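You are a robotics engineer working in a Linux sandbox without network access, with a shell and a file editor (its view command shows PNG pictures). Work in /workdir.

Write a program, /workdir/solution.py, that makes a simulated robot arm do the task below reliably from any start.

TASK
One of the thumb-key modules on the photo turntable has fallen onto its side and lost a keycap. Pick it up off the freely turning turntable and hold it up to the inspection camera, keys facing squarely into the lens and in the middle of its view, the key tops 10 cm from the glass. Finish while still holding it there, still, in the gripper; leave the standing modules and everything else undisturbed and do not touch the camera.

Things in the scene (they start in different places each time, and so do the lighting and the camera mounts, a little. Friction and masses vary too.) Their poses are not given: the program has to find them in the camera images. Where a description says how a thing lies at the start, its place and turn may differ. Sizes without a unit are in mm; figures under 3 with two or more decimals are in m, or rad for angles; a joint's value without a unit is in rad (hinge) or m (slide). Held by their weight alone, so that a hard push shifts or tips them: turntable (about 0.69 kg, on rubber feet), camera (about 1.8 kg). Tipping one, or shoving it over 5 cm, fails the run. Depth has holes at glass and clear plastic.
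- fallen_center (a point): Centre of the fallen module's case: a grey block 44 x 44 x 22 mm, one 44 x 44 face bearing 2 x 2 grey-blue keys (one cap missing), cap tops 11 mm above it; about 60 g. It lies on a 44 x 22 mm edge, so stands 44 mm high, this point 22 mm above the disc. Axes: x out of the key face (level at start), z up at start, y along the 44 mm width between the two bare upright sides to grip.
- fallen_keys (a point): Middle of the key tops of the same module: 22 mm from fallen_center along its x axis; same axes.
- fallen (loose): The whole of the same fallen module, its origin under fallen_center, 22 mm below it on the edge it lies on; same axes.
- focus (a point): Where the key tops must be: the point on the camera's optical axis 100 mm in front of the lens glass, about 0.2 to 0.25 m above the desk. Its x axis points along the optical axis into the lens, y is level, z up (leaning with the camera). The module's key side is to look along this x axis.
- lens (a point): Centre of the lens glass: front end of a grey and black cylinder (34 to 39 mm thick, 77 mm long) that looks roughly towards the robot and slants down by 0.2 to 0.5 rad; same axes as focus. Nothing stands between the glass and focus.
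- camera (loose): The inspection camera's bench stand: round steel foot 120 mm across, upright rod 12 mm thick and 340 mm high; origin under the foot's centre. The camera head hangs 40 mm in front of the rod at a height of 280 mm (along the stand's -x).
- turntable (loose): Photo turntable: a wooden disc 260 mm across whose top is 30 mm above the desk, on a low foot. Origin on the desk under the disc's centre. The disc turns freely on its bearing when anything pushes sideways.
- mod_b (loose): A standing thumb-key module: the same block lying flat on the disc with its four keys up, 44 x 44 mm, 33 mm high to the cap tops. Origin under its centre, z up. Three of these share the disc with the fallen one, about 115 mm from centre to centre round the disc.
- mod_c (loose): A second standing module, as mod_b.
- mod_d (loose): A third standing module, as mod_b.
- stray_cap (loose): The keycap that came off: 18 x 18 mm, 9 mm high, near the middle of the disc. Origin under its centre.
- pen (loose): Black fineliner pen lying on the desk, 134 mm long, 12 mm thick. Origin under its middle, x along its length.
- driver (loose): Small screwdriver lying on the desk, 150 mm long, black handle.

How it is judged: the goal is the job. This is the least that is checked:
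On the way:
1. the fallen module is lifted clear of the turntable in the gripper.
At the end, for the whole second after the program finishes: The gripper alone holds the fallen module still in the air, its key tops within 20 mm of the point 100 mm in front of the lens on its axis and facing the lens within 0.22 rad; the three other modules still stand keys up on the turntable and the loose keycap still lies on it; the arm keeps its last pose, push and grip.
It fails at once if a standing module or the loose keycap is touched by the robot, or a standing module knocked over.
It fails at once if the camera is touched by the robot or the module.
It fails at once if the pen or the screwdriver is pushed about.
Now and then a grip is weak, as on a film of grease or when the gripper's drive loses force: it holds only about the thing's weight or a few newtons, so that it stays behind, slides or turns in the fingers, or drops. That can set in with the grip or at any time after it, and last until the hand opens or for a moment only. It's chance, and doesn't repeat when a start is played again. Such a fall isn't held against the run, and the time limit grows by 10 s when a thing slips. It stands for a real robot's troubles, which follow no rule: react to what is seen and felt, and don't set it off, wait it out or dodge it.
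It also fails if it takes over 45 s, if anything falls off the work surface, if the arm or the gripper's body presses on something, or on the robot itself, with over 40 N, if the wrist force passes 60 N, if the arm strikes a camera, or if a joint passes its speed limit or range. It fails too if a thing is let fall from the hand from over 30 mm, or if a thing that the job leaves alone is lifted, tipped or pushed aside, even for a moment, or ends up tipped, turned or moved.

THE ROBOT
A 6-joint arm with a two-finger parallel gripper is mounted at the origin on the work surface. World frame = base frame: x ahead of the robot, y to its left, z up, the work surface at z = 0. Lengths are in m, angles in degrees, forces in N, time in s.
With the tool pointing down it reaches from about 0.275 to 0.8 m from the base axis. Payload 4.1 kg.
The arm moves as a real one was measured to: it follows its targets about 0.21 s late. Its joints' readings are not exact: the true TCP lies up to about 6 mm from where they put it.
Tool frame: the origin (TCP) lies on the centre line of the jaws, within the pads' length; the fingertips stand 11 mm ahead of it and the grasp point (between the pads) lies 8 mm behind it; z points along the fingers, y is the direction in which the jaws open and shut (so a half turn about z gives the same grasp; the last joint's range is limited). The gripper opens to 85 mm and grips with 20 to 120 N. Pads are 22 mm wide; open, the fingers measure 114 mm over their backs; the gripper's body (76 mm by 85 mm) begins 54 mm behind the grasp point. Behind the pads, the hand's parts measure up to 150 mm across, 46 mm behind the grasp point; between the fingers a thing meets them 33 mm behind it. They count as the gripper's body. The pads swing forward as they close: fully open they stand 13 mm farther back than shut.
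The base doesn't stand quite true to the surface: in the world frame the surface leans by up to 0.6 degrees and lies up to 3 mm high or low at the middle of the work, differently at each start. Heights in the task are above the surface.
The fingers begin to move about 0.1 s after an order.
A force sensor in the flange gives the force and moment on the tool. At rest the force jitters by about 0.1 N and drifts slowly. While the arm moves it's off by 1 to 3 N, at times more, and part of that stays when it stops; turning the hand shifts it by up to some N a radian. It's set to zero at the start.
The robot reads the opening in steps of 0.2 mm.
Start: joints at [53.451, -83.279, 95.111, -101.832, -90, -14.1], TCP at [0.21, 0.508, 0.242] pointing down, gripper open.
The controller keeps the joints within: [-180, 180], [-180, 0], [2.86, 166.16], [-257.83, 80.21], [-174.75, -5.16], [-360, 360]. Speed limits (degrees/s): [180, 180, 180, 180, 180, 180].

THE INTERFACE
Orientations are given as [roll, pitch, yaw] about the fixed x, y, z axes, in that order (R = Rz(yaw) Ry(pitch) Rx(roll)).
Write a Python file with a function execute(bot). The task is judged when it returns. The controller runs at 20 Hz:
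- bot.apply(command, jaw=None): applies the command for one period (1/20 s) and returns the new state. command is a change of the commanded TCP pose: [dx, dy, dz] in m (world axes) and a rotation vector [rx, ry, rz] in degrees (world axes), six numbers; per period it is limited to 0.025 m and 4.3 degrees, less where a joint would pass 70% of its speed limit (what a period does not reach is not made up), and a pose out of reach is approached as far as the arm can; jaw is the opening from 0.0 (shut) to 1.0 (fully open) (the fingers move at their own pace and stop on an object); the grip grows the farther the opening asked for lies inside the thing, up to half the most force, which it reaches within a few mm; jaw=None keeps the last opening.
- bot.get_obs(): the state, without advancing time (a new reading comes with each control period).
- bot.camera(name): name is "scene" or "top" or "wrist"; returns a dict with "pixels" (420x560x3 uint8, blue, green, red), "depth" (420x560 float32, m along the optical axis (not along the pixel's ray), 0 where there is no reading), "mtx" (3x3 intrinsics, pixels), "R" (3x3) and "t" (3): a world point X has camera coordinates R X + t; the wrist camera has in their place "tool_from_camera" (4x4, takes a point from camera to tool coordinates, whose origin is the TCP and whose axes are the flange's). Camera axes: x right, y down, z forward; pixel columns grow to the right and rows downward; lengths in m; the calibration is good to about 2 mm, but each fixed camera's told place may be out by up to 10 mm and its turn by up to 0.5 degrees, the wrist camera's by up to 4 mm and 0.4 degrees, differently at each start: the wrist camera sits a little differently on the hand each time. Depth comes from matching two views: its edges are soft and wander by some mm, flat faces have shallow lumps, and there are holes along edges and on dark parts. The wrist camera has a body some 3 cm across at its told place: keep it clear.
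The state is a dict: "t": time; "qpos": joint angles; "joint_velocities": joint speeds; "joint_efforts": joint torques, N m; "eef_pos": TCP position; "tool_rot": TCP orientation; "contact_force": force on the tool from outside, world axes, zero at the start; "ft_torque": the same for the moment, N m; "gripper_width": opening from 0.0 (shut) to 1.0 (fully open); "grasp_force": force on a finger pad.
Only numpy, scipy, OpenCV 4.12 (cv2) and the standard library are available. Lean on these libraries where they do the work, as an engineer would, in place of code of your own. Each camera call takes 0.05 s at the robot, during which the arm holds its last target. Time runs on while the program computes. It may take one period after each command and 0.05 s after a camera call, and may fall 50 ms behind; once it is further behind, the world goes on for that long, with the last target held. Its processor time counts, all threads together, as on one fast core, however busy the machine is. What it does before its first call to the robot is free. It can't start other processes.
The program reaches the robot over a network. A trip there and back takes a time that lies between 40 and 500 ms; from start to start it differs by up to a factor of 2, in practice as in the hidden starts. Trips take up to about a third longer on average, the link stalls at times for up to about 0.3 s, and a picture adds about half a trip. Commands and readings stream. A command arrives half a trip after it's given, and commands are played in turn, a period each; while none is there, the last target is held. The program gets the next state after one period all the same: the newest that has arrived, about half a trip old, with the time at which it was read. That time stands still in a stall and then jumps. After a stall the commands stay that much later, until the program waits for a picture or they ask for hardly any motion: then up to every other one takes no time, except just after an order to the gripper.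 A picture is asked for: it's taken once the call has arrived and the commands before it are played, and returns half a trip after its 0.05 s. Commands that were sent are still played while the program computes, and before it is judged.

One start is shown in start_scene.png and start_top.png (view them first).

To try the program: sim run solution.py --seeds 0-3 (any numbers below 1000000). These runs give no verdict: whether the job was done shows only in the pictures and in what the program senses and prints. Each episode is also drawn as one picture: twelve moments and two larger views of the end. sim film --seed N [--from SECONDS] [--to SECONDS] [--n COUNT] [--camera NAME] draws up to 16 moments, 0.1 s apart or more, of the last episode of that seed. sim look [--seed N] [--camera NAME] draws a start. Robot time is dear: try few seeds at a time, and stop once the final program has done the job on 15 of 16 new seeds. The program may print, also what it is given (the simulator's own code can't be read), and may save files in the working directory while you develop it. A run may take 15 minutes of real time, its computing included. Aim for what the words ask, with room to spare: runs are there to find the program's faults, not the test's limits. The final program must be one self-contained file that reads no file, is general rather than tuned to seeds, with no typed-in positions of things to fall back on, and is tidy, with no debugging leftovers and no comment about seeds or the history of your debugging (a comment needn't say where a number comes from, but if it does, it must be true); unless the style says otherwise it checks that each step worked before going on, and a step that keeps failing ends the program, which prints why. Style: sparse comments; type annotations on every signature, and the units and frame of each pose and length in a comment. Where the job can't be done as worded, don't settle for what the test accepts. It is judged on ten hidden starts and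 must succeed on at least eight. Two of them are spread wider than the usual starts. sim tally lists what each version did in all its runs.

View /workdir/start_scene.png

View /workdir/start_top.png

```bash
cd /workdir; ls -la; sim --help; sim run --help; sim look --help; sim film --help; python -V; nproc
```

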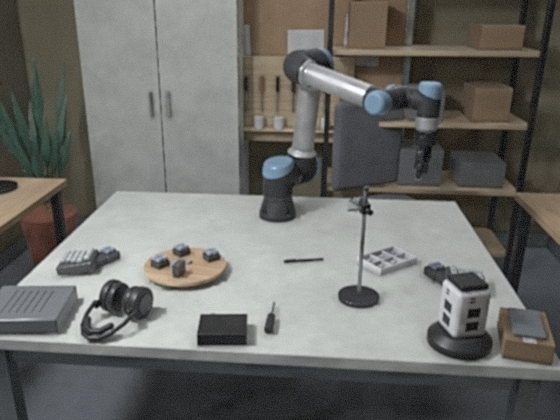

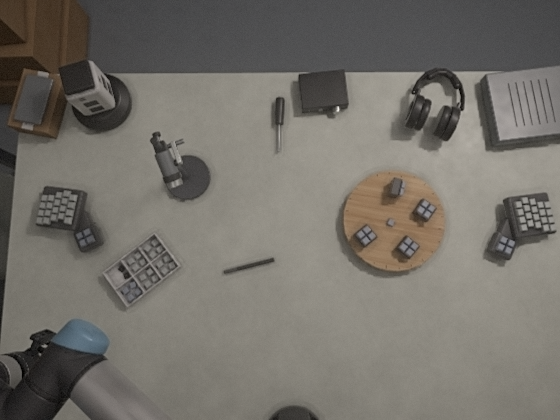

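```text
total 644
drwxr-xr-x  3 agent agent   4096 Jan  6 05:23 .
drwxr-xr-x 23 root  root    4096 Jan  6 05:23 ..
drwxr-xr-x  2 agent agent   4096 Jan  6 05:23 pics
-rw-r--r--  1 agent agent 354850 Jan  1  1970 start_scene.png
-rw-r--r--  1 agent agent 288490 Jan  1  1970 start_top.png
usage: sim [-h] {run,look,film,tally} ...

positional arguments:
  {run,look,film,tally}

options:
  -h, --help            show this help message and exit
usage: sim run [-h] [--seeds SEEDS] [--film] program

positional arguments:
  program

options:
  -h, --help     show this help message and exit
  --seeds SEEDS
  --film
usage: sim look [-h] [--seed SEED] [--camera CAMERA]

options:
  -h, --help       show this help message and exit
  --seed SEED
  --camera CAMERA
usage: sim film [-h] [--seed SEED] [--from START] [--to STOP] [--n N]
                [--camera CAMERA]

options:
  -h, --help       show this help message and exit
  --seed SEED
  --from START
  --to STOP
  --n N
  --camera CAMERA
Python 3.13.15
4
```

```bash
cd /workdir; mkdir -p data; cat > grab.py <<'E'
import numpy as np, pickle, time, os
def execute(bot):
    o=bot.get_obs()
    d={'obs':o}
    for n in ('scene','top','wrist'):
        d[n]=bot.camera(n)
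    print(o, bot.get_obs()['t'])
    for n in ('scene','top','wrist'):
        print({k:v for k,v in d[n].items() if k not in('pixels','depth')})
    k=len(os.listdir('data'))
    pickle.dump(d,open(f'data/g{k}_{int(abs(d["top"]["t"][0])*1e6)}.pkl','wb'))
E
sim run grab.py --seeds 0-0; ls data pics; for s in 1 2 3 4 5 6; do sim look --seed $s --camera top; done; python -c "import matplotlib"
```

```text
seed 0: ran (1.92 s)
  peaks (forces smoothed over 0.04 s; joint_speed as a share of its limit): {'wrist_N': 0.02, 'joint_speed': 0.0}
  printed:
    {'t': 0.0, 'qpos': array([  53.45008679,  -83.28010307,   95.11282746, -101.83155975,
            -90.00021046,  -14.1023248 ]), 'joint_velocities': array([ 0.09134564, -0.04323427, -0.1626658 , -0.08575476, -0.12978431,
            0.0089978 ]), 'joint_efforts': array([-1.44753763e-02, -2.82718879e+01, -2.26068843e+01, -2.51986744e+00,
           -1.06324040e-02,  8.46964834e-03]), 'eef_pos': array([0.21000322, 0.50829735, 0.24229665]), 'tool_rot': array([-1.79999920e+02,  1.18081909e-03,  6.75524116e+01]), 'contact_force': array([0., 0., 0.]), 'ft_torque': array([-3.81250857e-05, -5.36432136e-04,  3.24493378e-04]), 'grasp_force': 0.0, 'gripper_width': 0.9995316159250585} 0.5583
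    {'mtx': array([[568.49297861,   0.        , 264.35185468],
           [  0.        , 568.49297861, 220.17556746],
           [  0.        ,   0.        ,   1.        ]]), 'R': array([[-0.08682013,  0.99610583,  0.0153439 ],
           [ 0.37836824,  0.04721853, -0.92445004],
           [-0.9215746 , -0.07445523, -0.38099433]]), 't': array([ 0.02714545, -0.04418327,  2.27179998])}
    {'mtx': array([[504.30739035,   0.        , 283.21721245],
           [  0.        , 504.30739035, 207.87855369],
           [  0.        ,   0.        ,   1.        ]]), 'R': array([[-0.01014252, -0.99994011, -0.00411086],
           [-0.98408346,  0.01071093, -0.17738383],
           [ 0.17741724,  0.00224631, -0.98413316]]), 't': array([0.0040515 , 0.58168527, 1.21486604])}
    {'mtx': array([[399.76122104,   0.        , 280.45552677],
           [  0.        , 399.76122104, 206.76898382],
           [  0.        ,   0.        ,   1.        ]]), 'tool_from_camera': array([[-6.41159861e-04, -9.46140237e-01, -3.23756453e-01,
             8.32235264e-02],
           [ 9.99999468e-01, -8.68308664e-04,  5.57154131e-04,
            -8.21514772e-03],
           [-8.08266475e-04, -3.23755924e-01,  9.46140290e-01,
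            -1.32042501e-01],
           [ 0.00000000e+00,  0.00000000e+00,  0.00000000e+00,
             1.00000000e+00]])}
1 run
data:
g0_4051.pkl

pics:
picture: /workdir/pics/look_1.png
picture: /workdir/pics/look_2.png
picture: /workdir/pics/look_3.png
picture: /workdir/pics/look_4.png
picture: /workdir/pics/look_5.png
picture: /workdir/pics/look_6.png
Traceback (most recent call last):
  File "<string>", line 1, in <module>
    import matplotlib
ModuleNotFoundError: No module named 'matplotlib'
```

```bash
cd /workdir; sim run grab.py --seeds 1-7 >/dev/null; ls data pics; cat > v.py <<'E'
import pickle,glob,cv2,numpy as np
fs=sorted(glob.glob('data/g*'))
ims=[pickle.load(open(f,'rb')) for f in fs]
t=[d['top']['pixels'] for d in ims]
cv2.imwrite('a.png',np.vstack([np.hstack(t[i:i+3] if i<6 else t[6:8]+[ims[0]['wrist']['pixels']]) for i in (0,3,6)]))
def cloud(c):
    v,u=np.mgrid[:420,:560];K=c['mtx'];z=c['depth']
    P=np.stack([(u-K[0,2])/K[0,0]*z,(v-K[1,2])/K[1,1]*z,z],-1)
    return (P-c['t'])@c['R']
o=[]
for n in('top','scene'):
    c=ims[0][n];P=cloud(c)
    a=cv2.applyColorMap(np.clip((P[...,2]+.01)/.1*255,0,255).astype('u1'),cv2.COLORMAP_TURBO);a[c['depth']==0]=0
    b=cv2.applyColorMap(np.clip((P[...,2]+.01)/.4*255,0,255).astype('u1'),cv2.COLORMAP_TURBO);b[c['depth']==0]=0
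    o.append(np.hstack([a,b]))
cv2.imwrite('b.png',cv2.resize(np.vstack(o),None,fx=1.5,fy=1.5,interpolation=0))
E
python v.py
```

View /workdir/a.png

View /workdir/b.png

```text
data:
g0_4051.pkl
g1_10642.pkl
g2_30362.pkl
g3_10305.pkl
g4_16205.pkl
g5_9816.pkl
g6_12628.pkl
g7_7325.pkl

pics:
look_1.png
look_2.png
look_3.png
look_4.png
look_5.png
look_6.png
```

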